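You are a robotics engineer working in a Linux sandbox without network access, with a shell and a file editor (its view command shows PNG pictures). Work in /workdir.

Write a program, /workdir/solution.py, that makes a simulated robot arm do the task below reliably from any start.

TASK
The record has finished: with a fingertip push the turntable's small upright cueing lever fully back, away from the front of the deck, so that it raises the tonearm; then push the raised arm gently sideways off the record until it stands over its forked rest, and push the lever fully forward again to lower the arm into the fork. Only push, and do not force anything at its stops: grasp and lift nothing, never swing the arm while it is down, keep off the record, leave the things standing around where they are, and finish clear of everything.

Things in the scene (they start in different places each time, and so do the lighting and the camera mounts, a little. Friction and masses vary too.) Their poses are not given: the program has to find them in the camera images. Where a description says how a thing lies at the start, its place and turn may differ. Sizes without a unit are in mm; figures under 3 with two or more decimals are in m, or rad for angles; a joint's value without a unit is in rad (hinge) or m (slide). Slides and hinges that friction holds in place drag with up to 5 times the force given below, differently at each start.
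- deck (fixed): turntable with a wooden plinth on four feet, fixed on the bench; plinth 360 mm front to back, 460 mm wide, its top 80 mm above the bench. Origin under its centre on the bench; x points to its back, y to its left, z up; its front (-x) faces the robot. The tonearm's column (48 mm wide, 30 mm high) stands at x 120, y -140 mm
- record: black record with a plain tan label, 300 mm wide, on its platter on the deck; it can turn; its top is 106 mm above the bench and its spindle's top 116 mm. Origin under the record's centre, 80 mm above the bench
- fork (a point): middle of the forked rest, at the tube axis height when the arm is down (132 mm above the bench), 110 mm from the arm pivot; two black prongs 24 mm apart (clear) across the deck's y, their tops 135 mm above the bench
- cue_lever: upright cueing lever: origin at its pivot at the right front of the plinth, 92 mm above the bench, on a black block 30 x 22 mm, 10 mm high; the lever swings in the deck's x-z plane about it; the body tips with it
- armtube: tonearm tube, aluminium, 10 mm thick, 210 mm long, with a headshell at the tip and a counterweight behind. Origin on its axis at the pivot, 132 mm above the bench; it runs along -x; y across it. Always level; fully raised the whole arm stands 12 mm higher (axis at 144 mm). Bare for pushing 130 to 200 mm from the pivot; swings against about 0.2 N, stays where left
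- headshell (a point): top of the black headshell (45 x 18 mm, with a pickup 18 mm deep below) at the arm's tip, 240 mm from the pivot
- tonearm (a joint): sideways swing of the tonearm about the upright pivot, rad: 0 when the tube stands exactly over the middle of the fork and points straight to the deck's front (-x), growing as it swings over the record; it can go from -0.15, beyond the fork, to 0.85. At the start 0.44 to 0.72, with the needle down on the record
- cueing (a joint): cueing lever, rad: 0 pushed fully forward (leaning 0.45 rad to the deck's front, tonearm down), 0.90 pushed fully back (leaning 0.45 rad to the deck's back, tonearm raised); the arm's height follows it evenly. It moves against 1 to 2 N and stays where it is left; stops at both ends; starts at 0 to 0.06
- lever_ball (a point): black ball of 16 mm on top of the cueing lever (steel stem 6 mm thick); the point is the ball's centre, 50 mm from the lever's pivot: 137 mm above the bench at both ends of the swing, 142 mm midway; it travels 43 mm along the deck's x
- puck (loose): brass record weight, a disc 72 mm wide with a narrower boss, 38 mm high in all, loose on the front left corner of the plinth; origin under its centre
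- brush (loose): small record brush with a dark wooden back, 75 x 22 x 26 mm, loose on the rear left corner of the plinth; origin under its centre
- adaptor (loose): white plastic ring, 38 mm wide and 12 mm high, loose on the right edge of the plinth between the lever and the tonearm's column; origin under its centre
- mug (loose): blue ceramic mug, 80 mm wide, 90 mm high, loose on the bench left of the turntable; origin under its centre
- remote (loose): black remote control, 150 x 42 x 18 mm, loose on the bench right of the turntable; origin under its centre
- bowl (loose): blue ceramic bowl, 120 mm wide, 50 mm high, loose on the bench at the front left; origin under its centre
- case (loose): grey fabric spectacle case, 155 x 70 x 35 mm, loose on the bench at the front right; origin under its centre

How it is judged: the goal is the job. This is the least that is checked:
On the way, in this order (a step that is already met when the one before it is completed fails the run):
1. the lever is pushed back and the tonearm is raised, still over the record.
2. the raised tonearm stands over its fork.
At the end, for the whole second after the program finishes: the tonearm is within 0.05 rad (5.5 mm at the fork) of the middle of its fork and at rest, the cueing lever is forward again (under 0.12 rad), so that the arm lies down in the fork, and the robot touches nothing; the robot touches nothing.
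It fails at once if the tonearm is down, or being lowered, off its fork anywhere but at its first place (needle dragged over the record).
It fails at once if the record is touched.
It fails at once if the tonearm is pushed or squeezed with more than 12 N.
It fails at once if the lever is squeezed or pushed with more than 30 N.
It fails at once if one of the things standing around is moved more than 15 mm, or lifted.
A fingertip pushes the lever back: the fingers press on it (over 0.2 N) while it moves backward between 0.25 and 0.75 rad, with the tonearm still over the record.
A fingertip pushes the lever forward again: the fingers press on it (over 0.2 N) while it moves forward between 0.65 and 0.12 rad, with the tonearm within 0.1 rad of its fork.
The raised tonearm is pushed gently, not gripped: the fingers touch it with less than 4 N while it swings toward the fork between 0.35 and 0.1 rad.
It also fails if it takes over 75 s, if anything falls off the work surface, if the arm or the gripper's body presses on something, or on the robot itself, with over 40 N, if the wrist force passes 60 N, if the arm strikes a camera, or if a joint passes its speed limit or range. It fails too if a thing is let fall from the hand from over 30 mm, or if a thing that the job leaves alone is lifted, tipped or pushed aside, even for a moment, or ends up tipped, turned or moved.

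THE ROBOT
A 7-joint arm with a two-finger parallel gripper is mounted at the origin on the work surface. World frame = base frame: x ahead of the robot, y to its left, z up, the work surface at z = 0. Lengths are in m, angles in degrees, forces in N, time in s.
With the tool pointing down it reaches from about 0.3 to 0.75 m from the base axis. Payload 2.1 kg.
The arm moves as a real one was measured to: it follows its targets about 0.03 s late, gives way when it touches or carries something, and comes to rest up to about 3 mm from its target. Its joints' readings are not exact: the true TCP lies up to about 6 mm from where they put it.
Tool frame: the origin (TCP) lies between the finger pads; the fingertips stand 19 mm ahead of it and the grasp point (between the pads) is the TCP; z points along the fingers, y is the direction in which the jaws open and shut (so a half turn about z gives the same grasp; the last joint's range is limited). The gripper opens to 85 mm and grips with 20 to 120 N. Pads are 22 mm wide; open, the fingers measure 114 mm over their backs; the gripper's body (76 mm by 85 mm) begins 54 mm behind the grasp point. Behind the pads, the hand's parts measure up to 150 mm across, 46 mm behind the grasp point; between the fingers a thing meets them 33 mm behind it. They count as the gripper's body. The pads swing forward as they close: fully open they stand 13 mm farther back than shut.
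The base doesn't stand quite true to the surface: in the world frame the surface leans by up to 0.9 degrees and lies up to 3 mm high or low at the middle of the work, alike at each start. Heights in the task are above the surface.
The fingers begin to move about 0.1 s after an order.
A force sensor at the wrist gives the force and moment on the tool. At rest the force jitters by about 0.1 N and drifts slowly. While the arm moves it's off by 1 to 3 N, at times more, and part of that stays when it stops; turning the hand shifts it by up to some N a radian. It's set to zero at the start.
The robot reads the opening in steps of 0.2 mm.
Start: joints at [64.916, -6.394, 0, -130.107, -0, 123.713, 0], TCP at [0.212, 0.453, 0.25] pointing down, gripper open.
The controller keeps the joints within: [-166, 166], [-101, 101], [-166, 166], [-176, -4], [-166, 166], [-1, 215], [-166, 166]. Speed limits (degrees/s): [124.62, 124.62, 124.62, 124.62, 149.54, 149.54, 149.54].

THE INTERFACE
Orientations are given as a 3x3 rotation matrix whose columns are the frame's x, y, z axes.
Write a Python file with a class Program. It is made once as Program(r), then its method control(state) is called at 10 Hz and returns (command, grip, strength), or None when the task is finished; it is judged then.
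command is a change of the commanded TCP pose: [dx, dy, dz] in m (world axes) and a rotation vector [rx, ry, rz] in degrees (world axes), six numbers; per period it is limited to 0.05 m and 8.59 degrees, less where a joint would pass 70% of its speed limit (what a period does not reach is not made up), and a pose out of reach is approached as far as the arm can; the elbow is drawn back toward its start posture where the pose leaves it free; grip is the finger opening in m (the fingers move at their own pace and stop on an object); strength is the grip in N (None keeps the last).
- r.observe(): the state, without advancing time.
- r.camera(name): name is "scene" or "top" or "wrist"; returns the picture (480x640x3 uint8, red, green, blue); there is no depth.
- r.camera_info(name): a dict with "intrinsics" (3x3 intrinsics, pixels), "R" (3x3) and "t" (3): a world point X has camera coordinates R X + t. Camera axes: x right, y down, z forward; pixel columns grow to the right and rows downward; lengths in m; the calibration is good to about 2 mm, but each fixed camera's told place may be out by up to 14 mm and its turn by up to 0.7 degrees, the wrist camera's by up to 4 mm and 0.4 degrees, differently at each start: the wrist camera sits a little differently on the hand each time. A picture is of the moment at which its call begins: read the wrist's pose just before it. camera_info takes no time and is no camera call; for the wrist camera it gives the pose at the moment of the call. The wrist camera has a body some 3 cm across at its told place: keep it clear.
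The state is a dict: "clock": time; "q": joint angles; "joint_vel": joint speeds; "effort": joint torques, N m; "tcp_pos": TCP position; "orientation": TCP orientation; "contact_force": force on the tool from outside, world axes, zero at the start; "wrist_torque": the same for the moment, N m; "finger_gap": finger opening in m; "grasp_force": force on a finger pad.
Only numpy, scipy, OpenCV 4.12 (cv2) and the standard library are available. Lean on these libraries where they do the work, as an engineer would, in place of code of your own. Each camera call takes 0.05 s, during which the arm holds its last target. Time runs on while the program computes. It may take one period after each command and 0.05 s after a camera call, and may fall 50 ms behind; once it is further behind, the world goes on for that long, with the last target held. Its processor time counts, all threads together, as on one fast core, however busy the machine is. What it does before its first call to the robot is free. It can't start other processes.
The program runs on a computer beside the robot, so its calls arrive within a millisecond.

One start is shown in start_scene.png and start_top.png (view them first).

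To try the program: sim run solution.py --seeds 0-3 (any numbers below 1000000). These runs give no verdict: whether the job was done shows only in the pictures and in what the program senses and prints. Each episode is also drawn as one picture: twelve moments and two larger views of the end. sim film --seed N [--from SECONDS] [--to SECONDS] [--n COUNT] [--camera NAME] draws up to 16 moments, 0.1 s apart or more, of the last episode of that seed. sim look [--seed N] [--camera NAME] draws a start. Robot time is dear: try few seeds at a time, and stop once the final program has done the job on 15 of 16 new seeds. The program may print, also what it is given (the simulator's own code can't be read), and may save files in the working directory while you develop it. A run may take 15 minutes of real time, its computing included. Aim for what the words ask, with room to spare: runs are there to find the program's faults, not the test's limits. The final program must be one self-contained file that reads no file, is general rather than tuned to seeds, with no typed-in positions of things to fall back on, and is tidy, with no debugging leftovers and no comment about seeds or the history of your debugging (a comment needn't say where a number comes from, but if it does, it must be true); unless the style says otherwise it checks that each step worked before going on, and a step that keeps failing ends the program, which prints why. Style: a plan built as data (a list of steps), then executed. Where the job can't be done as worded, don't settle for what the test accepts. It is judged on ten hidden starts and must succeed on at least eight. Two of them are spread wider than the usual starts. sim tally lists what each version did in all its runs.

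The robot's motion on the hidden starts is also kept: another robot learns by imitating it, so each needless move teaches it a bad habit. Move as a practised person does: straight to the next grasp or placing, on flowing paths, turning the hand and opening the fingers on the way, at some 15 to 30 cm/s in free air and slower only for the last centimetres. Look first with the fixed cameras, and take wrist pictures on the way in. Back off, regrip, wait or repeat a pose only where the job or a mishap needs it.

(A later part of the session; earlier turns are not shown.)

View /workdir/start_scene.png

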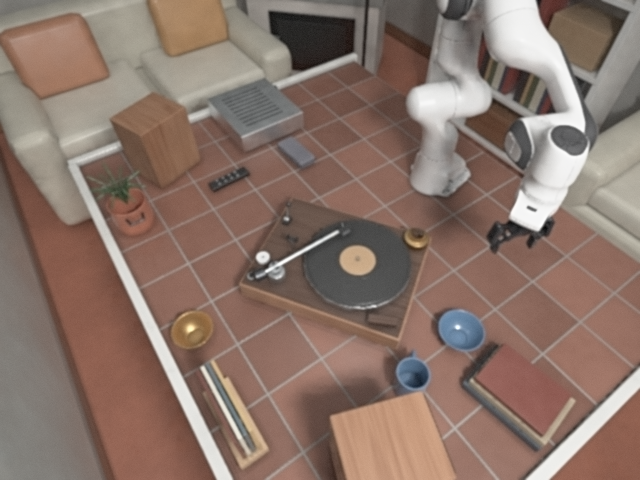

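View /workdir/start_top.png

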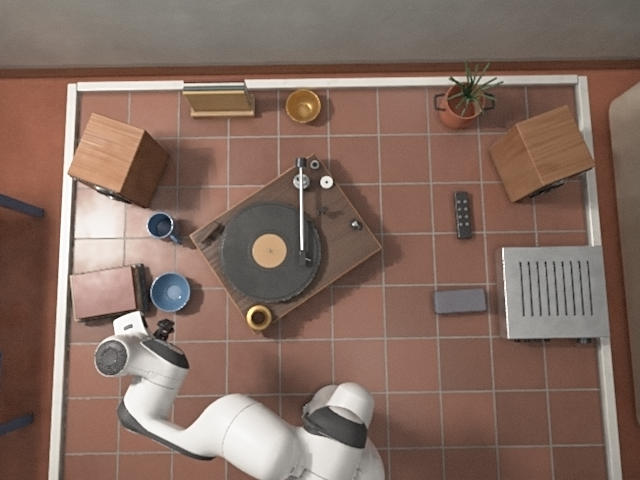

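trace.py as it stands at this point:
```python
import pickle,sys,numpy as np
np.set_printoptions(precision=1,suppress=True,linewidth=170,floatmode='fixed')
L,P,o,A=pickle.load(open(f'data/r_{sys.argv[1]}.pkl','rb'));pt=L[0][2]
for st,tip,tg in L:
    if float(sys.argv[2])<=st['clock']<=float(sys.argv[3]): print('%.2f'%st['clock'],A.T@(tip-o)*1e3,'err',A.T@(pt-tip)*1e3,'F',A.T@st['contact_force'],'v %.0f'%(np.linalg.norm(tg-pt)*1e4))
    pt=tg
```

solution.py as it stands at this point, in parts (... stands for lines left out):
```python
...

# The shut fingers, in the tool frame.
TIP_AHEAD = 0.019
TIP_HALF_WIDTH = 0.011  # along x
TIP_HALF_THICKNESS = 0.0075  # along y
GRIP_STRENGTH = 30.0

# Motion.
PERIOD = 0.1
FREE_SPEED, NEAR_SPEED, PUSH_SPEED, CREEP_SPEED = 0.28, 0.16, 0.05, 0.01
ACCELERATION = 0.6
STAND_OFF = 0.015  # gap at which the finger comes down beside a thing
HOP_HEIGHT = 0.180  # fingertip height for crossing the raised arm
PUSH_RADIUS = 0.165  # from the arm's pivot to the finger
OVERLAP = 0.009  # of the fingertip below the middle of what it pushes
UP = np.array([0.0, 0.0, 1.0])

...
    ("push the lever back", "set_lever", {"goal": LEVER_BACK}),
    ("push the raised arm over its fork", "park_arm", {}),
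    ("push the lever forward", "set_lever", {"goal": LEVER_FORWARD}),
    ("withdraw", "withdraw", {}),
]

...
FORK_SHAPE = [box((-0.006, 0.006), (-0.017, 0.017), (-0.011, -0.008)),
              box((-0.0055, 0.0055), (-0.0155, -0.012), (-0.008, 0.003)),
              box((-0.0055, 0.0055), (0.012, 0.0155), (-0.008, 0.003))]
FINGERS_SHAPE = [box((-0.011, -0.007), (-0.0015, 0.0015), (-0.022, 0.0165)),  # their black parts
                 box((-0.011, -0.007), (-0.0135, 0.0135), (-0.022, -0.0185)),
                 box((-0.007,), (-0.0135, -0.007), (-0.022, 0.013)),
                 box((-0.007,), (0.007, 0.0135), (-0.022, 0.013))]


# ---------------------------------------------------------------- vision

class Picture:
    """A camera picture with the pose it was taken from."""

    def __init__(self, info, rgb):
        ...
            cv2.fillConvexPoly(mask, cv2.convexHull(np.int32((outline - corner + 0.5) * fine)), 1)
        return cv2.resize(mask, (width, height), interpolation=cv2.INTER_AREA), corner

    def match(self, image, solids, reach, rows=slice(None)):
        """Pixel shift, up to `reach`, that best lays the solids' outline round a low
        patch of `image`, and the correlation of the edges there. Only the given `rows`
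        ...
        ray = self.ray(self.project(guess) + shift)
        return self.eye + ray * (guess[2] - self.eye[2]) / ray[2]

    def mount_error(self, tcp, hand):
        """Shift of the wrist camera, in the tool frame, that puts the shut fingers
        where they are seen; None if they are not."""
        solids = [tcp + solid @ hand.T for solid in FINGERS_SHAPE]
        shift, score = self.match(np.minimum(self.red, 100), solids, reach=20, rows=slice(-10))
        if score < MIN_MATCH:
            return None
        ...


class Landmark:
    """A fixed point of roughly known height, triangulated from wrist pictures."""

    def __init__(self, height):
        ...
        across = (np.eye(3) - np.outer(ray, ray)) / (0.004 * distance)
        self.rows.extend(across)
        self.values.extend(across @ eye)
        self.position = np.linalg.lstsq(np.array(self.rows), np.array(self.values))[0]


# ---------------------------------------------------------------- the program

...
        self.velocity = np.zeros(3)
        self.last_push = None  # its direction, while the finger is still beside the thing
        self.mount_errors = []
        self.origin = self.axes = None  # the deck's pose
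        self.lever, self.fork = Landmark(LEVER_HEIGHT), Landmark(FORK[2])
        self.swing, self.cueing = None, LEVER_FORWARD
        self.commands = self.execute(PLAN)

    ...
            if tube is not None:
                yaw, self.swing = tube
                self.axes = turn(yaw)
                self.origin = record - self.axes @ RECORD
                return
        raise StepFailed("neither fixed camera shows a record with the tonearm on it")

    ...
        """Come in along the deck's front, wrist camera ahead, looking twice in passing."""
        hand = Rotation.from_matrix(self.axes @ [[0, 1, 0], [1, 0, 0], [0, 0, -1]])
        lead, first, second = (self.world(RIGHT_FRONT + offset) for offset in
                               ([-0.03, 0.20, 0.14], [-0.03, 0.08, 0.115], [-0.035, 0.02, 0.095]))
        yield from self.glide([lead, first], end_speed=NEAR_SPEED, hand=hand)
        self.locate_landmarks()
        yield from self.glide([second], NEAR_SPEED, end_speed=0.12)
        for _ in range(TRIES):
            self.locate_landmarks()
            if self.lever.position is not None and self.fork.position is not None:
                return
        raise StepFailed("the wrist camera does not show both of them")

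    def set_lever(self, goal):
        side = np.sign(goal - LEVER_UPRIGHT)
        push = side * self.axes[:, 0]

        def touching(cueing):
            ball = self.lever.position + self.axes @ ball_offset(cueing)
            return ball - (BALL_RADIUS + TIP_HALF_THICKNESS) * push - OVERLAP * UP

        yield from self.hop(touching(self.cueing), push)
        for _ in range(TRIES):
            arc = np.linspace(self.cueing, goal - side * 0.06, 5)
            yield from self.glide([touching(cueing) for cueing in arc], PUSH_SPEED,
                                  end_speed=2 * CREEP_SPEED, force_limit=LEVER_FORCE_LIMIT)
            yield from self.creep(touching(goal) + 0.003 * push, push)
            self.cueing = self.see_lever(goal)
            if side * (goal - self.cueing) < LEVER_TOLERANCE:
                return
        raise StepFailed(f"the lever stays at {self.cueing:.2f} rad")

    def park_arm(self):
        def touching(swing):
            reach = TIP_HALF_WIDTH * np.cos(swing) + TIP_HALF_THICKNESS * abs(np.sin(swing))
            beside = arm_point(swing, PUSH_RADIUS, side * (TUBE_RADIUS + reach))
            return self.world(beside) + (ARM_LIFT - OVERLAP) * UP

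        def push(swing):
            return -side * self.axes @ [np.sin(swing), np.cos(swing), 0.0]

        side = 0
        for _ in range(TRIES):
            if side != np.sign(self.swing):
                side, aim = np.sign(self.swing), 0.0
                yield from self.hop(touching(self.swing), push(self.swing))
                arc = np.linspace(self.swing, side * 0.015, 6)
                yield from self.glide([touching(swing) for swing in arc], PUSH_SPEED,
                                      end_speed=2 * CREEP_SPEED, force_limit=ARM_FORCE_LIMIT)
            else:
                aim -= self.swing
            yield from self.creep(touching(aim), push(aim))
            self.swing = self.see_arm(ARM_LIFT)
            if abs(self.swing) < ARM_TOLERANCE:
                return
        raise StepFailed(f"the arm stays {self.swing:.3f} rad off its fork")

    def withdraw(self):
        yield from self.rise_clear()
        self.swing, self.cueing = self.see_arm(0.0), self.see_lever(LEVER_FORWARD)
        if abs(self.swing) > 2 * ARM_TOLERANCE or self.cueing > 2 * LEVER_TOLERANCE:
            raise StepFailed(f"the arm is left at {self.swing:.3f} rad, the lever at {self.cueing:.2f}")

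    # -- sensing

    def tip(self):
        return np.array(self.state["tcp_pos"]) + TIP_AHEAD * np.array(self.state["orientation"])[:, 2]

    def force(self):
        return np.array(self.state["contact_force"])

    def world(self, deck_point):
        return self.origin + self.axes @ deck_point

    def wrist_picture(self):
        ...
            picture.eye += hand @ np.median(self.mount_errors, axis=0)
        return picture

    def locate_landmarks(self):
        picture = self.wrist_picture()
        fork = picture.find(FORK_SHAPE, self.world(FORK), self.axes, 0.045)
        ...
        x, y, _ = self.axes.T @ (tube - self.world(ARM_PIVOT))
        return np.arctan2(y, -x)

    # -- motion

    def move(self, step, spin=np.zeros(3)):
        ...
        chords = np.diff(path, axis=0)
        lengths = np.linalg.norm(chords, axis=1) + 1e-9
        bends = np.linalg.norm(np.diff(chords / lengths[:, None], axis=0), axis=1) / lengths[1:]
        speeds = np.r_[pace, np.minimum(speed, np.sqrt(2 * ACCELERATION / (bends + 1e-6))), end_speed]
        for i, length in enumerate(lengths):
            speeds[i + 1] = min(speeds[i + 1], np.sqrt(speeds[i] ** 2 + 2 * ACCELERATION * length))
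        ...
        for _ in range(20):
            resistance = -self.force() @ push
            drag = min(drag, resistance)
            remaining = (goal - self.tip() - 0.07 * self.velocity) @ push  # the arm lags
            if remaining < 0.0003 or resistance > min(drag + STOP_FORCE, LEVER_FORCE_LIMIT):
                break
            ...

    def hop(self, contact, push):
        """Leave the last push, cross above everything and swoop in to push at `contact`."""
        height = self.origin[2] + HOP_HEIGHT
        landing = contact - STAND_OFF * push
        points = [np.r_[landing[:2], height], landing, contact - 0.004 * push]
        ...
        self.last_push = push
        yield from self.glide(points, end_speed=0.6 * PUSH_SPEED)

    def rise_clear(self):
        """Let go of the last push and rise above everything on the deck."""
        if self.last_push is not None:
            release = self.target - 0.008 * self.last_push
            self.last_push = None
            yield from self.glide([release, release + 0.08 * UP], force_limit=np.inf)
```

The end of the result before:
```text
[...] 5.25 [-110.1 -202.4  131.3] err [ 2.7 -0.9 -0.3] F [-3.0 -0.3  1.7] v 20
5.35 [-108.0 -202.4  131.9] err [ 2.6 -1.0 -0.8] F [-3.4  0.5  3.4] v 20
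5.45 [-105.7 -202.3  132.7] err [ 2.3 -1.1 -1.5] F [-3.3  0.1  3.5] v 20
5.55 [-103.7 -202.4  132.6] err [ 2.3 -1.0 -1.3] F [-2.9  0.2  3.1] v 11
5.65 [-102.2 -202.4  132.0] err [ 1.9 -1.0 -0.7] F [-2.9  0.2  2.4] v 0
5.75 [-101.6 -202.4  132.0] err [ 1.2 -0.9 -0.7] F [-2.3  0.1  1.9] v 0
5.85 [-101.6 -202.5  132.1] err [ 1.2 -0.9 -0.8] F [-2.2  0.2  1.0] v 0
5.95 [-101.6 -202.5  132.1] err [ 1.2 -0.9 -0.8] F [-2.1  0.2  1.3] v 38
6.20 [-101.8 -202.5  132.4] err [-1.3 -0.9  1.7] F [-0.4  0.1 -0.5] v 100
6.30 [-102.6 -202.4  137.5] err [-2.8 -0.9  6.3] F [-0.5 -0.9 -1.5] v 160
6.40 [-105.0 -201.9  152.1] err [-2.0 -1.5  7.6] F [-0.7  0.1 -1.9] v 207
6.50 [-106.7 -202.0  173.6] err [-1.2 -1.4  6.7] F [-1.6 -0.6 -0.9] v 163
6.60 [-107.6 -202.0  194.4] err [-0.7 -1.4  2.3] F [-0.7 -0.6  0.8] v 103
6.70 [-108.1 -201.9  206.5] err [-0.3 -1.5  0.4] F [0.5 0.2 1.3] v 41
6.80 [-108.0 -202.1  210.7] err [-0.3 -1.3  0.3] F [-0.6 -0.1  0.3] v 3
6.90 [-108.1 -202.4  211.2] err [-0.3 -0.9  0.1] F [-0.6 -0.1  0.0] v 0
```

```bash
cd /workdir; cat > crops.py <<'E'
import pickle,sys,numpy as np,cv2
T=[]
for k in sys.argv[1:]:
  L,P,o,A=pickle.load(open(f'data/r_{k}.pkl','rb'))
  T+=[cv2.resize(p[3][170:370,130:430],None,fx=2,fy=2,interpolation=cv2.INTER_CUBIC) for p in P[3:]]
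T+=[T[0]*0]*(-len(T)%3)
cv2.imwrite('m.png',np.vstack([np.hstack(T[i:i+3]) for i in range(0,len(T),3)])[...,::-1])
E
python3 crops.py 0.03459
```

View /workdir/m.png

View /workdir/pics/film_10_0.png

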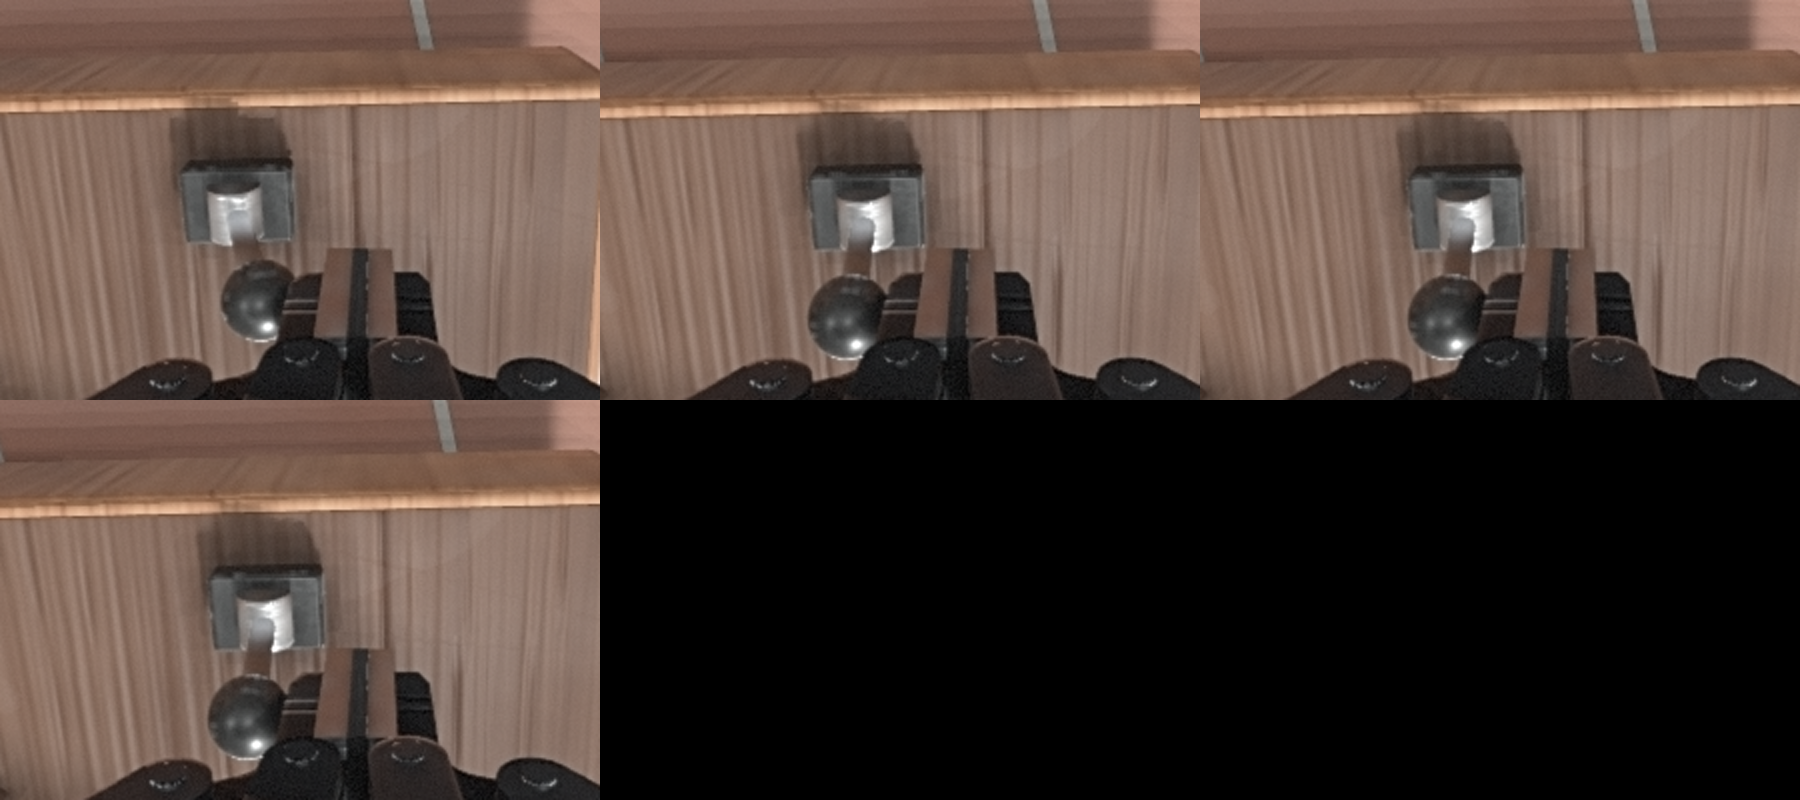

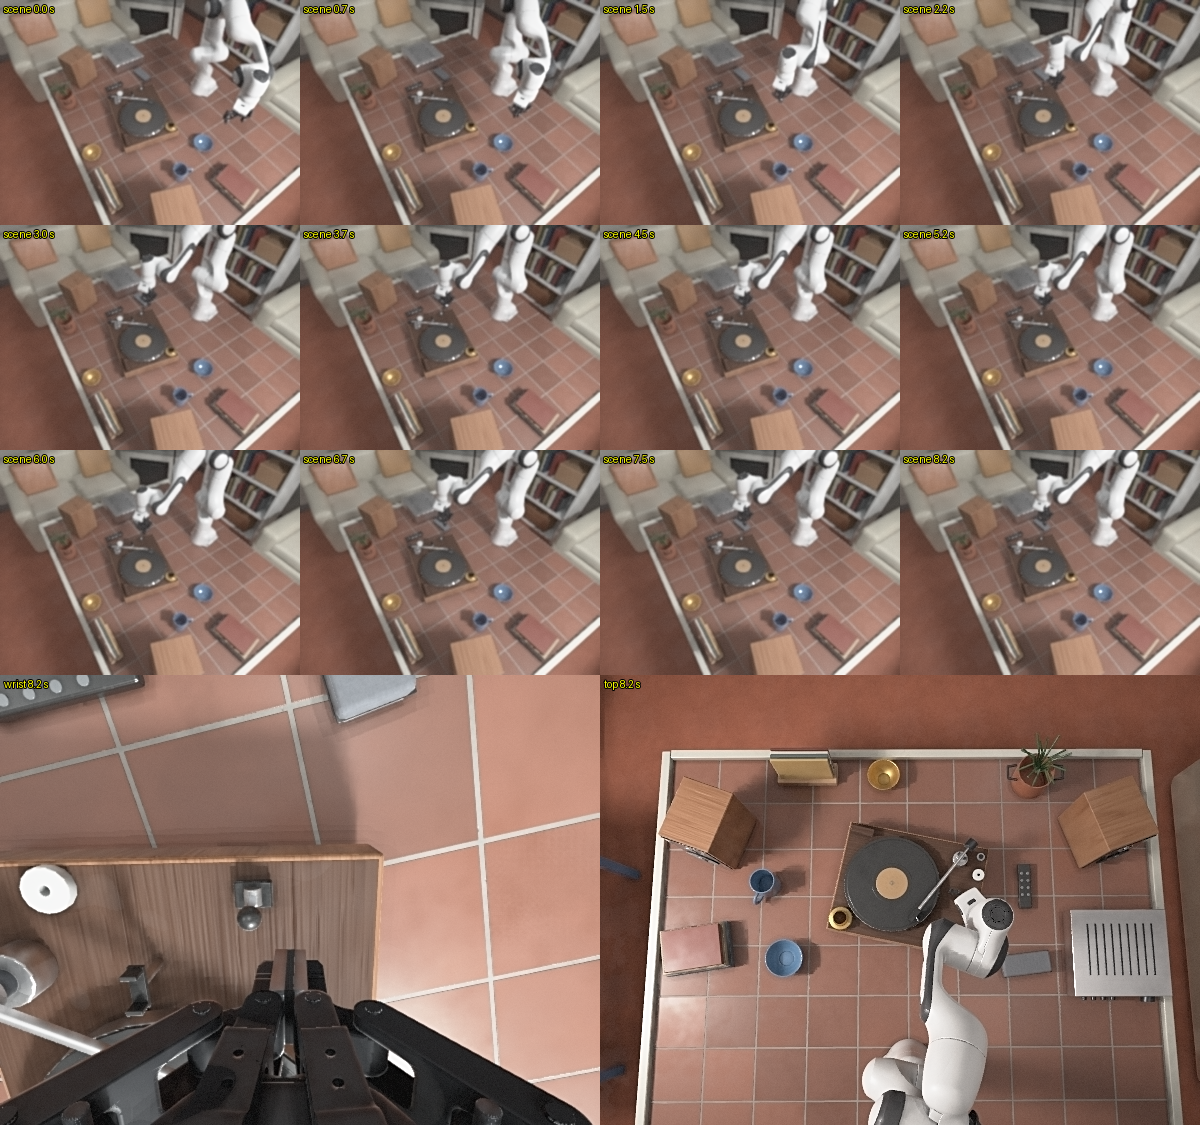

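```bash
cd /workdir; cp data/r_0.03459.pkl data/r_probe.pkl; python3 - <<'E'
s=open('solution.py').read()
def sub(a,b,new):
    global s
    i=s.index(a);j=s.index(b,i) if b else len(s);s=s[:i]+new+s[j:]
s=s.replace('''TIP_HALF_WIDTH = 0.011  # along x
TIP_HALF_THICKNESS = 0.0075  # along y''','''TIP_HALF_WIDTH = 0.011  # along x, over the pads' sides, which push the tube
TIP_HALF_THICKNESS = 0.014  # along y, over the fingers' backs, which push the ball''')
s=s.replace("OVERLAP = 0.009","OVERLAP = 0.012").replace("np.sqrt(2 * ACCELERATION / (bends","np.sqrt(CORNERING / (bends").replace("ACCELERATION = 0.6\n","ACCELERATION, CORNERING = 0.6, 0.9  # along and across the path\nLAG = 0.03  # of the arm behind its target\n")
sub("    def match(self","    def mount_error",'''    def match(self, image, solids, reach, part=WHOLE):
        """Pixel shift, up to `reach`, that best lays the solids' outline round a low patch
        of `image` (scaled 0 to 1), and the correlation of the edges there. Only `part` of
        the silhouette counts."""
        def edges(patch, noise):
            patch = cv2.GaussianBlur(patch, (0, 0), 1.0)
            return cv2.merge([cv2.Sobel(patch, -1, 1, 0), cv2.Sobel(patch, -1, 0, 1),
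                              np.full_like(patch, noise)])

        mask, corner = self.silhouette(solids)
        start, end = np.int32(np.multiply(part, mask.shape[::-1]))
        mask = mask[start[1]:end[1], start[0]:end[0]]
        window = cv2.warpAffine(image, np.c_[np.eye(2), reach - corner - start], end - start + 2 * reach,
                                borderMode=cv2.BORDER_REPLICATE).clip(0, 1)
        scores = cv2.matchTemplate(edges(window, 0.15), edges(-mask, 0), cv2.TM_CCORR_NORMED)
        fine = cv2.resize(scores, None, fx=3, fy=3, interpolation=cv2.INTER_CUBIC)
        _, score, _, peak = cv2.minMaxLoc(fine)
        return (np.array(peak) - 1) / 3 - reach, score

    def find(self, shape, guess, axes, reach, part=WHOLE):
        """Where a grey thing stands against the wood, at the height of `guess` and up to
        `reach` from it; None if it is not seen."""
        reach = int(reach * self.K[0, 0] / (self.R[2] @ (guess - self.eye)))
        solids = [guess + solid @ axes.T for solid in shape]
        shift, score = self.match(self.warmth / WOOD_WARMTH, solids, reach, part)
        if score < MIN_MATCH:
            return None
        ray = self.ray(self.project(guess) + shift)
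        return self.eye + ray * (guess[2] - self.eye[2]) / ray[2]

''')
s=s.replace("self.match(np.minimum(self.red, 100), solids, reach=20, rows=slice(-10))","self.match(self.red / 100, solids, 20, UPPER_PART)")
s=s.replace('''

# ---------------------------------------------------------------- vision
''','''
# Parts of a silhouette: two corners, as shares of its width and height.
WHOLE, UPPER_PART = ((0, 0), (1, 1)), ((0, 0), (1, 0.85))
LEFT_PART, RIGHT_PART = ((0, 0), (0.6, 0.85)), ((0.4, 0), (1, 0.85))
WOOD_WARMTH = 0.12


# ---------------------------------------------------------------- vision
''')
s=s.replace("[-0.03, 0.08, 0.115], [-0.035, 0.02, 0.095]","[-0.035, 0.08, 0.12], [-0.04, 0.03, 0.10]")
sub("        yield from self.hop(touching(self.cueing), push)","    # -- sensing",'''        for _ in range(TRIES):
            if abs(goal - self.cueing) > 2 * LEVER_TOLERANCE:
                yield from self.hop(touching(self.cueing), push)
                self.refine(self.wrist_picture(), self.lever, BLOCK_SHAPE)
                arc = np.linspace(self.cueing, goal - side * 0.03, 5)
                yield from self.glide([touching(cueing) for cueing in arc], PUSH_SPEED,
                                      end_speed=CREEP_SPEED, force_limit=LEVER_FORCE_LIMIT)
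            yield from self.creep(touching(goal) + 0.002 * push, push)
            self.cueing = self.see_lever(self.wrist_picture(), goal)
            if side * (goal - self.cueing) < LEVER_TOLERANCE:
                return
        raise StepFailed(f"the lever stays at {self.cueing:.2f} rad")

    def park_arm(self):
        """Push the tube round its pivot until it is seen over the middle of the fork."""
        def touching(swing):
            reach = TIP_HALF_WIDTH * np.cos(swing) + 0.6 * TIP_HALF_THICKNESS * abs(np.sin(swing))
            beside = arm_point(swing, PUSH_RADIUS, side * (TUBE_RADIUS + reach))
            return self.world(beside) + (ARM_LIFT - OVERLAP) * UP

        def push(swing):
            return -side * self.axes @ [np.sin(swing), np.cos(swing), 0.0]

        side = aim = 0.0
        for _ in range(TRIES):
            if 0 < side * self.swing < 3 * ARM_TOLERANCE:  # just short: carry on from here
                aim -= self.swing
            else:
                side, aim = np.sign(self.swing), 0.0
                yield from self.hop(touching(self.swing), push(self.swing))
                self.refine(self.wrist_picture(), self.fork, FORK_SHAPE)
                arc = np.linspace(self.swing, side * 0.005, 6)
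                yield from self.glide([touching(swing) for swing in arc], PUSH_SPEED,
                                      end_speed=CREEP_SPEED, force_limit=ARM_FORCE_LIMIT)
            yield from self.creep(touching(aim), push(aim))
            self.swing = self.see_arm(self.wrist_picture(), ARM_LIFT)
            if abs(self.swing) < ARM_TOLERANCE:
                return
        raise StepFailed(f"the arm stays {self.swing:.3f} rad off its fork")

    def withdraw(self):
        """Rise away toward where the hand came from, and check the result from there."""
        yield from self.rise_clear(onward=self.axes @ [-0.02, 0.04, 0.0])
        picture = self.wrist_picture()
        self.swing, self.cueing = self.see_arm(picture, 0.0), self.see_lever(picture, LEVER_FORWARD)
        if abs(self.swing) > 2 * ARM_TOLERANCE or self.cueing > 2 * LEVER_TOLERANCE:
            raise StepFailed(f"the arm is at {self.swing:.3f} rad, the lever at {self.cueing:.2f} rad")

''')
s=s.replace('''    def set_lever(self, goal):
''','''    def set_lever(self, goal):
        """Follow the ball along its arc, then feel for the stop."""
''').replace('("withdraw", "withdraw"','("withdraw and confirm the result", "withdraw"')
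s=s.replace('''        return self.origin + self.axes @ deck_point''','''        return self.fork.position + self.axes @ (deck_point - FORK)''')
s=s.replace("        self.origin = self.axes = None  # the deck's pose\n        self.lever, self.fork = Landmark(LEVER_HEIGHT), Landmark(FORK[2])\n","        self.axes = None  # the deck's\n        self.fork = self.lever = None  # Landmarks\n")
s=s.replace("                self.origin = record - self.axes @ RECORD\n","                self.fork = Landmark(record + self.axes @ (FORK - RECORD))\n                self.lever = Landmark(self.world(RIGHT_FRONT))\n")
s=s.replace("self.lever.position is not None and self.fork.position is not None","self.lever.sighted and self.fork.sighted")
sub('    """A fixed point of','    def add(','''    """A fixed point, triangulated from wrist pictures and the height of a first guess."""

    def __init__(self, guess):
        self.position, self.sighted = guess, False
        self.rows, self.values = [UP / 0.006], [guess[2] / 0.006]

''')
s=s.replace("np.array(self.values))[0]\n","np.array(self.values))[0]\n        self.sighted = True\n")
sub("    def locate_landmarks","    # -- motion",'''    def refine(self, picture, landmark, shape, reach=0.008):
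        seen = picture.find(shape, landmark.position, self.axes, reach)
        if seen is not None:
            landmark.add(picture.eye, seen)

    def locate_landmarks(self):
        """Search widely for the fork and the lever, then narrowly with their true perspective."""
        picture = self.wrist_picture()
        for landmark, searches in (
                (self.fork, [(FORK_SHAPE, 0.045), (FORK_SHAPE, 0.005)]),
                (self.lever, [(LEVER_SHAPE, 0.06), (LEVER_SHAPE, 0.02), (BLOCK_SHAPE, 0.004)])):
            seen = landmark.position
            for shape, reach in searches:
                seen = picture.find(shape, seen, self.axes, reach)
                if seen is None:
                    break
            else:
                landmark.add(picture.eye, seen)
            if not self.lever.sighted:
                self.lever.position = self.world(RIGHT_FRONT)

    def see_lever(self, picture, goal):
        """The lever's angle, from the side of the ball that faces `goal`, away from the finger."""
        self.refine(picture, self.lever, BLOCK_SHAPE)
        part = LEFT_PART if goal == LEVER_BACK else RIGHT_PART
        for cueing in np.linspace(goal, LEVER_BACK - goal, 6):
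            guess = self.lever.position + self.axes @ ball_offset(cueing)
            ball = picture.find(BALL_SHAPE, guess, self.axes, 0.006, part)
            if ball is not None:
                lean = (ball - self.lever.position) @ self.axes[:, 0] / LEVER_LENGTH
                return LEVER_UPRIGHT + np.arcsin(lean)
        raise StepFailed("the lever's ball is not to be seen")

    def see_arm(self, picture, lift):
        """The arm's swing, from the stretch of tube just in front of the fork."""
        for swing in (0.0, 0.1, -0.1, 0.2):
            guess = self.world(arm_point(swing, 0.135)) + lift * UP
            tube = picture.find(TUBE_SHAPE, guess, self.axes @ turn(-swing), 0.010, MIDDLE_PART)
            if tube is not None:
                x, y, _ = self.axes.T @ (tube - self.world(ARM_PIVOT))
                return np.arctan2(y, -x)
        raise StepFailed("the tube is not to be seen near its fork")

''')
s=s.replace("FINGERS_SHAPE = [","TUBE_SHAPE = [np.vstack([sphere(TUBE_RADIUS) + [end, 0, 0] for end in (-0.02, 0.02)])]\nFINGERS_SHAPE = [",1)
s=s.replace("WHOLE, UPPER_PART = ((0, 0), (1, 1)), ((0, 0), (1, 0.85))","WHOLE, UPPER_PART, MIDDLE_PART = ((0, 0), (1, 1)), ((0, 0), (1, 0.85)), ((0.3, 0), (0.7, 1))")
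s=s.replace("height = self.origin[2] + HOP_HEIGHT","height = self.world(HOP_HEIGHT * UP)[2]")
s=s.replace("def rise_clear(self):","def rise_clear(self, onward=0.0):").replace("yield from self.glide([release, release + 0.08 * UP], force_limit=np.inf)","points = [release, release + 0.05 * UP, release + 0.09 * UP + onward]\n            yield from self.glide(points, force_limit=np.inf)")
s=s.replace("0.07 * self.velocity) @ push  # the arm lags","LAG * self.velocity) @ push")
open('solution.py','w').write(s)
s=open('logger.txt').read()
s=s.replace("    def deck(s","    origin=property(lambda s:s.world(np.zeros(3)))\n    def refine(s,*a): super().refine(*a); s.say('rf',s.origin,s.deck(s.lever.position))\n    def deck(s")
open('logger.txt','w').write(s)
s=open('off.py').read().replace("reach,**k","reach,*k");open('off.py','w').write(s)
E
cat solution.py logger.txt > dev.py; sim run dev.py --seeds 0; python3 trace.py 0.03459 2.3 99; python3 crops.py 0.03459
```

View /workdir/m.png

```text
seed 0: ran (14.0 s)
  peaks (forces smoothed over 0.04 s; joint_speed as a share of its limit): {'wrist_N': 7.44, 'joint_speed': 0.29}
  printed:
    2.35 lm [ 0.5567 -0.0001 -0.    ] [ -76.8 -204.3   92. ] [array([-0.0031,  0.0001,  0.0014])] [0.61, 0.74, 0.75, 0.61, 0.77, 0.74]
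    2.70 lm [0.5543 0.0004 0.0036] [ -74.7 -203.9   89.6] [array([-0.0031,  0.0001,  0.0014])] [0.67, 0.75, 0.74, 0.71, 0.73, 0.7]
    3.45 rf [0.5543 0.0004 0.0036] [ -76.7 -203.4   96.1] [0.73, 0.6]
    5.00 rf [0.5543 0.0004 0.0036] [ -76.5 -203.2   96.3] [0.62, 0.5]
    5.00 lever 0.864 [-20.2   0.9 -12.2] [-4.9  0.2  2.5] [0.64]
    6.55 rf [ 0.5514 -0.0003  0.0075] [ -73.9 -201.9   92.3] [0.5, 0.68]
    8.90 arm 0.001 (was 0.48) [ -44.5 -123.8  132.1] [0.53, 0.78]
    10.15 rf [ 0.5514 -0.0003  0.0075] [ -74.5 -202.3   94.1] [0.7, 0.46]
    11.70 rf [ 0.5514 -0.0003  0.0075] [ -74.3 -202.3   94.1] [0.64, 0.54]
    11.70 lever 0.021 [ 19.4   1.3 -11.2] [ 0.7 -0.3 -0.5] [0.62]
    12.65 arm -0.004 (was 0.00) [ -88.5 -162.3  218.6] [0.65, 0.9]
    12.65 rf [ 0.5514 -0.0003  0.0075] [ -74.2 -202.5   94.4] [0.69]
    12.65 lever 0.018 [ 6.7 40.2 78.8] [-0.3  0.2  0.2] [0.68]
    Done: tonearm at -0.004 rad, lever at 0.018 rad.
    log 0.03459 yaw -0.22
seed 0 drawn, picture: /workdir/pics/film_11_0.png
1 run
2.35 [-124.2  -97.3  206.3] err [ 0.7 -4.5 -1.5] F [ 0.1 -0.6 -0.6] v 160
2.50 [-124.3 -110.5  204.0] err [ 0.7 -6.8 -2.9] F [-0.7  2.0  0.4] v 160
2.60 [-125.2 -124.4  198.7] err [ 0.3 -7.8 -3.5] F [-0.4  0.4  0.2] v 160
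2.70 [-127.2 -142.5  191.5] err [ 0.0 -3.9 -3.0] F [-0.5 -0.2 -0.7] v 190
2.85 [-129.5 -155.2  185.4] err [ 0.3 -8.9 -3.6] F [-0.0  2.3  1.3] v 196
2.95 [-130.7 -173.7  179.8] err [ 0.5 -9.5 -2.6] F [0.3 1.7 0.4] v 144
3.05 [-131.8 -195.3  173.7] err [ 1.1 -0.3 -3.7] F [-0.4 -3.0  1.1] v 160
3.15 [-132.7 -202.4  163.6] err [ 1.8  0.5 -8.3] F [-0.4 -0.8  1.3] v 191
3.25 [-132.6 -202.0  144.7] err [ 2.2 -0.6 -8.5] F [-0.3 -0.2  1.2] v 136
3.35 [-130.3 -201.4  125.1] err [ 3.4 -1.2 -2.0] F [-1.1 -0.7 -1.3] v 74
3.45 [-124.5 -201.4  116.4] err [ 3.5 -1.2  2.3] F [-1.1  0.1 -1.1] v 50
3.60 [-118.0 -201.5  120.3] err [-0.3 -0.7  2.7] F [-0.7  0.1 -1.1] v 50
3.70 [-115.9 -201.5  125.5] err [ 1.4 -0.6  0.7] F [-1.7 -0.2 -0.3] v 50
3.80 [-113.6 -201.2  128.0] err [ 3.7 -0.8  0.0] F [-2.3 -0.6 -0.4] v 50
3.90 [-108.8 -201.2  129.7] err [ 3.8 -0.9 -0.5] F [-4.8 -0.5  4.4] v 50
4.00 [-103.3 -201.1  131.3] err [ 3.2 -0.9 -1.6] F [-3.8  0.3  2.6] v 50
4.10 [ -97.9 -201.0  131.6] err [ 2.8 -1.0 -1.7] F [-2.9 -0.1  4.0] v 50
4.20 [ -92.9 -201.0  131.3] err [ 2.8 -1.1 -1.7] F [-2.3 -0.0  3.3] v 50
4.30 [ -88.3 -201.0  130.0] err [ 3.2 -1.0 -1.4] F [-2.3  0.0  2.3] v 50
4.40 [ -83.7 -201.0  128.6] err [ 3.4 -1.0 -1.3] F [-2.9  0.2  1.9] v 44
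4.50 [ -79.2 -201.0  127.4] err [ 3.1 -1.1 -1.4] F [-1.9  0.2  1.6] v 10
4.60 [ -76.4 -201.0  126.4] err [ 1.3 -1.1 -0.4] F [-1.2  0.3  1.2] v 10
4.70 [ -76.0 -201.0  126.4] err [ 1.9 -1.0 -0.4] F [-2.1  0.3  0.5] v 10
4.80 [ -75.8 -201.0  126.5] err [ 2.7 -1.0 -0.5] F [-2.4  0.1  0.1] v 10
4.90 [ -74.9 -201.0  126.3] err [ 2.8 -1.0 -0.3] F [-2.2  0.1  0.1] v 10
5.00 [ -74.0 -201.0  125.9] err [ 2.9 -1.0  0.1] F [-4.9  0.2  2.5] v 39
5.15 [ -74.3 -201.0  126.2] err [-0.3 -1.0  1.4] F [-2.3 -0.0 -1.0] v 99
5.25 [ -74.8 -200.9  130.6] err [-3.3 -1.2  6.2] F [ 0.4 -1.1 -1.3] v 137
5.35 [ -77.3 -200.8  144.2] err [-1.7 -1.2  6.3] F [-0.3  0.1 -0.2] v 109
5.45 [ -78.4 -199.1  160.0] err [0.9 0.9 0.5] F [-1.3 -1.0  1.5] v 158
5.55 [ -75.0 -190.7  168.4] err [ 2.8  5.2 -0.2] F [-0.9 -1.3  1.4] v 219
5.65 [ -67.6 -172.8  172.6] err [3.7 7.0 0.5] F [-1.4 -1.3  0.7] v 272
5.75 [ -57.5 -147.6  175.7] err [ 4.1  6.8 -0.1] F [-0.1 -1.4  0.9] v 280
5.85 [ -46.6 -120.8  176.9] err [ 3.9  5.8 -0.8] F [ 0.0 -0.6  0.1] v 280
5.95 [-35.8 -95.1 175.9] err [ 3.9  5.9 -0.6] F [ 0.9 -0.1  0.9] v 264
6.05 [-25.4 -70.5 173.6] err [ 3.7  5.5 -1.0] F [-0.3 -0.1  0.5] v 206
6.15 [-17.0 -49.2 169.4] err [ 3.0  2.6 -1.8] F [-0.5  0.9  1.0] v 145
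6.25 [-12.0 -35.8 162.5] err [ 2.6  0.5 -2.7] F [-0.8  0.4  0.6] v 105
6.35 [ -9.2 -31.4 153.2] err [ 0.9 -1.3 -3.4] F [-0.5  0.6  0.8] v 139
6.45 [ -9.3 -32.8 141.3] err [ 0.2 -1.6 -5.3] F [-0.2  0.5  0.6] v 94
6.55 [-11.5 -36.8 129.0] err [-0.3 -2.8 -0.3] F [-1.0 -0.4 -1.4] v 50
6.70 [-12.7 -41.8 125.5] err [-0.9 -0.9 -0.4] F [0.4 0.2 0.7] v 39
6.80 [-14.5 -43.6 125.5] err [-1.4 -2.2  0.3] F [-0.4  0.3 -0.2] v 49
6.90 [-16.6 -46.4 127.2] err [-1.1 -1.4  2.7] F [-0.9 -0.2 -0.0] v 49
7.00 [-18.0 -49.0 131.6] err [-2.3 -2.5  0.1] F [-0.2  0.5  0.6] v 50
7.10 [-21.3 -53.0 133.0] err [-1.6 -2.8 -1.0] F [0.1 0.9 0.6] v 50
7.20 [-24.4 -57.8 132.1] err [-1.0 -2.4 -0.1] F [-0.3  0.5  0.2] v 50
7.30 [-26.4 -62.1 132.0] err [-1.3 -2.6  0.0] F [0.2 0.4 0.0] v 50
7.40 [-28.6 -66.3 132.3] err [-1.3 -2.8 -0.3] F [0.1 0.6 0.6] v 50
7.50 [-30.9 -70.9 132.2] err [-1.1 -2.8 -0.2] F [0.1 0.5 0.2] v 50
7.60 [-32.8 -75.5 132.1] err [-1.1 -2.8 -0.1] F [ 0.2  0.7 -0.2] v 50
7.70 [-34.6 -80.1 132.2] err [-1.1 -2.9 -0.2] F [ 0.1  0.8 -0.3] v 50
7.80 [-36.3 -84.7 132.2] err [-1.0 -3.0 -0.2] F [0.3 1.0 0.1] v 50
7.90 [-37.8 -89.4 132.2] err [-0.9 -3.1 -0.2] F [0.0 1.0 0.4] v 50
8.00 [-39.2 -94.2 132.1] err [-0.9 -3.1 -0.1] F [-0.3  0.3  0.1] v 50
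8.10 [-40.4 -99.0 132.1] err [-0.8 -3.2 -0.1] F [0.2 0.8 0.3] v 50
8.20 [ -41.5 -103.8  132.1] err [-0.8 -3.2 -0.1] F [-0.3  0.7  0.2] v 50
8.30 [ -42.4 -108.7  132.1] err [-0.7 -3.2 -0.1] F [0.4 0.4 0.1] v 50
8.40 [ -43.2 -113.6  132.1] err [-0.7 -3.3 -0.1] F [0.0 0.4 0.5] v 49
8.50 [ -44.0 -118.5  132.1] err [-0.7 -3.2 -0.1] F [0.1 0.7 0.1] v 10
8.60 [ -44.4 -121.8  132.2] err [-0.3 -0.9 -0.2] F [-0.0 -0.3 -0.1] v 10
8.70 [ -44.5 -122.0  132.2] err [-0.3 -1.7 -0.2] F [-0.1  0.4  0.0] v 10
8.80 [ -44.5 -122.5  132.2] err [-0.2 -2.3 -0.2] F [-0.1  0.8 -0.0] v 10
8.90 [ -44.5 -123.8  132.1] err [-0.2 -2.0 -0.1] F [-0.4  0.4 -0.0] v 39
9.05 [ -44.2 -123.3  132.4] err [1.2 0.7 1.2] F [-1.1 -1.1 -0.1] v 99
9.15 [ -41.4 -119.2  136.7] err [-0.0 -0.2  6.1] F [ 0.0  0.2 -1.3] v 151
9.25 [ -39.5 -116.6  150.1] err [-1.5 -2.1  7.8] F [ 0.1  0.5 -1.2] v 129
9.35 [ -39.2 -118.8  167.9] err [-0.4 -4.8  1.8] F [0.1 1.0 0.9] v 159
9.45 [ -37.8 -129.0  178.5] err [ 2.1 -8.0 -1.2] F [-0.6  1.8  1.7] v 220
9.55 [ -33.0 -149.1  181.1] err [ 3.4 -8.9 -1.1] F [-0.3  1.3 -0.2] v 231
9.65 [ -26.2 -174.3  179.6] err [ 3.0 -5.7 -1.7] F [ 1.0 -0.9  0.8] v 170
9.75 [ -21.7 -194.0  173.9] err [ 2.8 -0.8 -3.3] F [-0.2 -1.9  0.7] v 137
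9.85 [ -18.8 -201.6  163.6] err [ 1.8  0.2 -4.8] F [-0.4 -0.8  1.1] v 169
9.95 [ -17.9 -202.0  148.5] err [ 0.5  0.2 -6.7] F [-0.5  0.1  0.5] v 129
10.05 [ -20.4 -200.8  131.4] err [-1.0 -1.1 -1.8] F [-0.3  1.3 -1.3] v 68
10.15 [ -25.1 -201.1  122.8] err [-2.1 -0.7  3.3] F [-0.3  0.8 -2.0] v 50
10.30 [ -28.9 -201.8  127.3] err [-3.1 -0.3  0.4] F [ 0.5 -0.4  0.8] v 50
10.40 [ -33.7 -201.2  129.6] err [-3.0 -1.1 -0.3] F [ 1.5 -0.3  1.7] v 50
10.50 [ -37.6 -201.4  131.6] err [-4.0 -1.0 -1.0] F [ 2.4 -0.2  2.9] v 50
10.60 [ -41.8 -201.4  133.4] err [-4.6 -0.9 -1.9] F [ 2.9 -0.5  3.9] v 50
10.70 [ -46.5 -201.4  134.9] err [-4.9 -0.9 -3.1] F [ 3.2 -0.5  5.6] v 50
10.80 [ -51.2 -201.5  135.9] err [-5.2 -0.8 -4.3] F [ 2.1 -1.1  7.3] v 50
10.90 [ -57.0 -201.3  135.1] err [-4.4 -1.0 -4.2] F [ 2.2 -0.5  4.6] v 50
11.00 [ -63.2 -201.1  131.8] err [-3.0 -1.2 -2.1] F [ 1.2 -0.2  1.7] v 50
11.10 [ -68.3 -201.0  129.1] err [-2.7 -1.3 -0.8] F [ 0.9 -0.7  0.8] v 10
11.20 [ -71.5 -201.1  128.5] err [-0.5 -1.2 -0.2] F [-0.1 -0.0 -0.5] v 10
11.30 [ -72.0 -201.0  128.6] err [-1.0 -1.3 -0.3] F [ 0.6 -0.4 -0.1] v 10
11.40 [ -72.5 -201.0  128.5] err [-1.5 -1.3 -0.2] F [ 0.6 -0.4  0.1] v 10
11.50 [ -73.7 -201.0  128.4] err [-1.4 -1.3 -0.1] F [ 0.8 -0.3 -1.3] v 10
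11.60 [ -74.8 -201.0  128.2] err [-1.2 -1.3  0.1] F [ 0.6 -0.2 -0.7] v 10
11.70 [ -75.7 -201.0  128.3] err [-1.3 -1.3  0.0] F [ 0.7 -0.3 -0.5] v 39
11.85 [ -75.2 -200.9  129.0] err [ 1.7 -1.4  0.9] F [-0.9 -0.3 -0.4] v 99
11.95 [ -71.1 -200.9  133.6] err [ 1.2 -1.4  5.5] F [ 0.5 -0.1 -1.8] v 156
12.05 [ -67.1 -201.1  146.6] err [-1.9 -1.2  8.1] F [ 0.3  0.3 -2.4] v 191
12.15 [ -67.9 -199.0  166.6] err [-3.6  1.8  6.4] F [ 1.5 -1.0 -0.5] v 231
12.25 [ -73.5 -190.0  187.4] err [-3.9  4.5  4.5] F [-0.3 -0.2 -0.0] v 181
12.35 [ -80.0 -176.2  204.7] err [-2.8  1.5  0.6] F [0.1 1.3 0.7] v 121
12.45 [ -85.3 -166.3  214.1] err [-1.4 -0.5 -0.4] F [-1.6  0.9  1.3] v 59
12.55 [ -88.0 -162.9  217.7] err [-0.7 -0.1 -0.0] F [-0.6  0.5  0.5] v 10
12.65 [ -88.5 -162.3  218.6] err [-0.5  0.0 -0.2] F [-0.3  0.2  0.2] v 0
```

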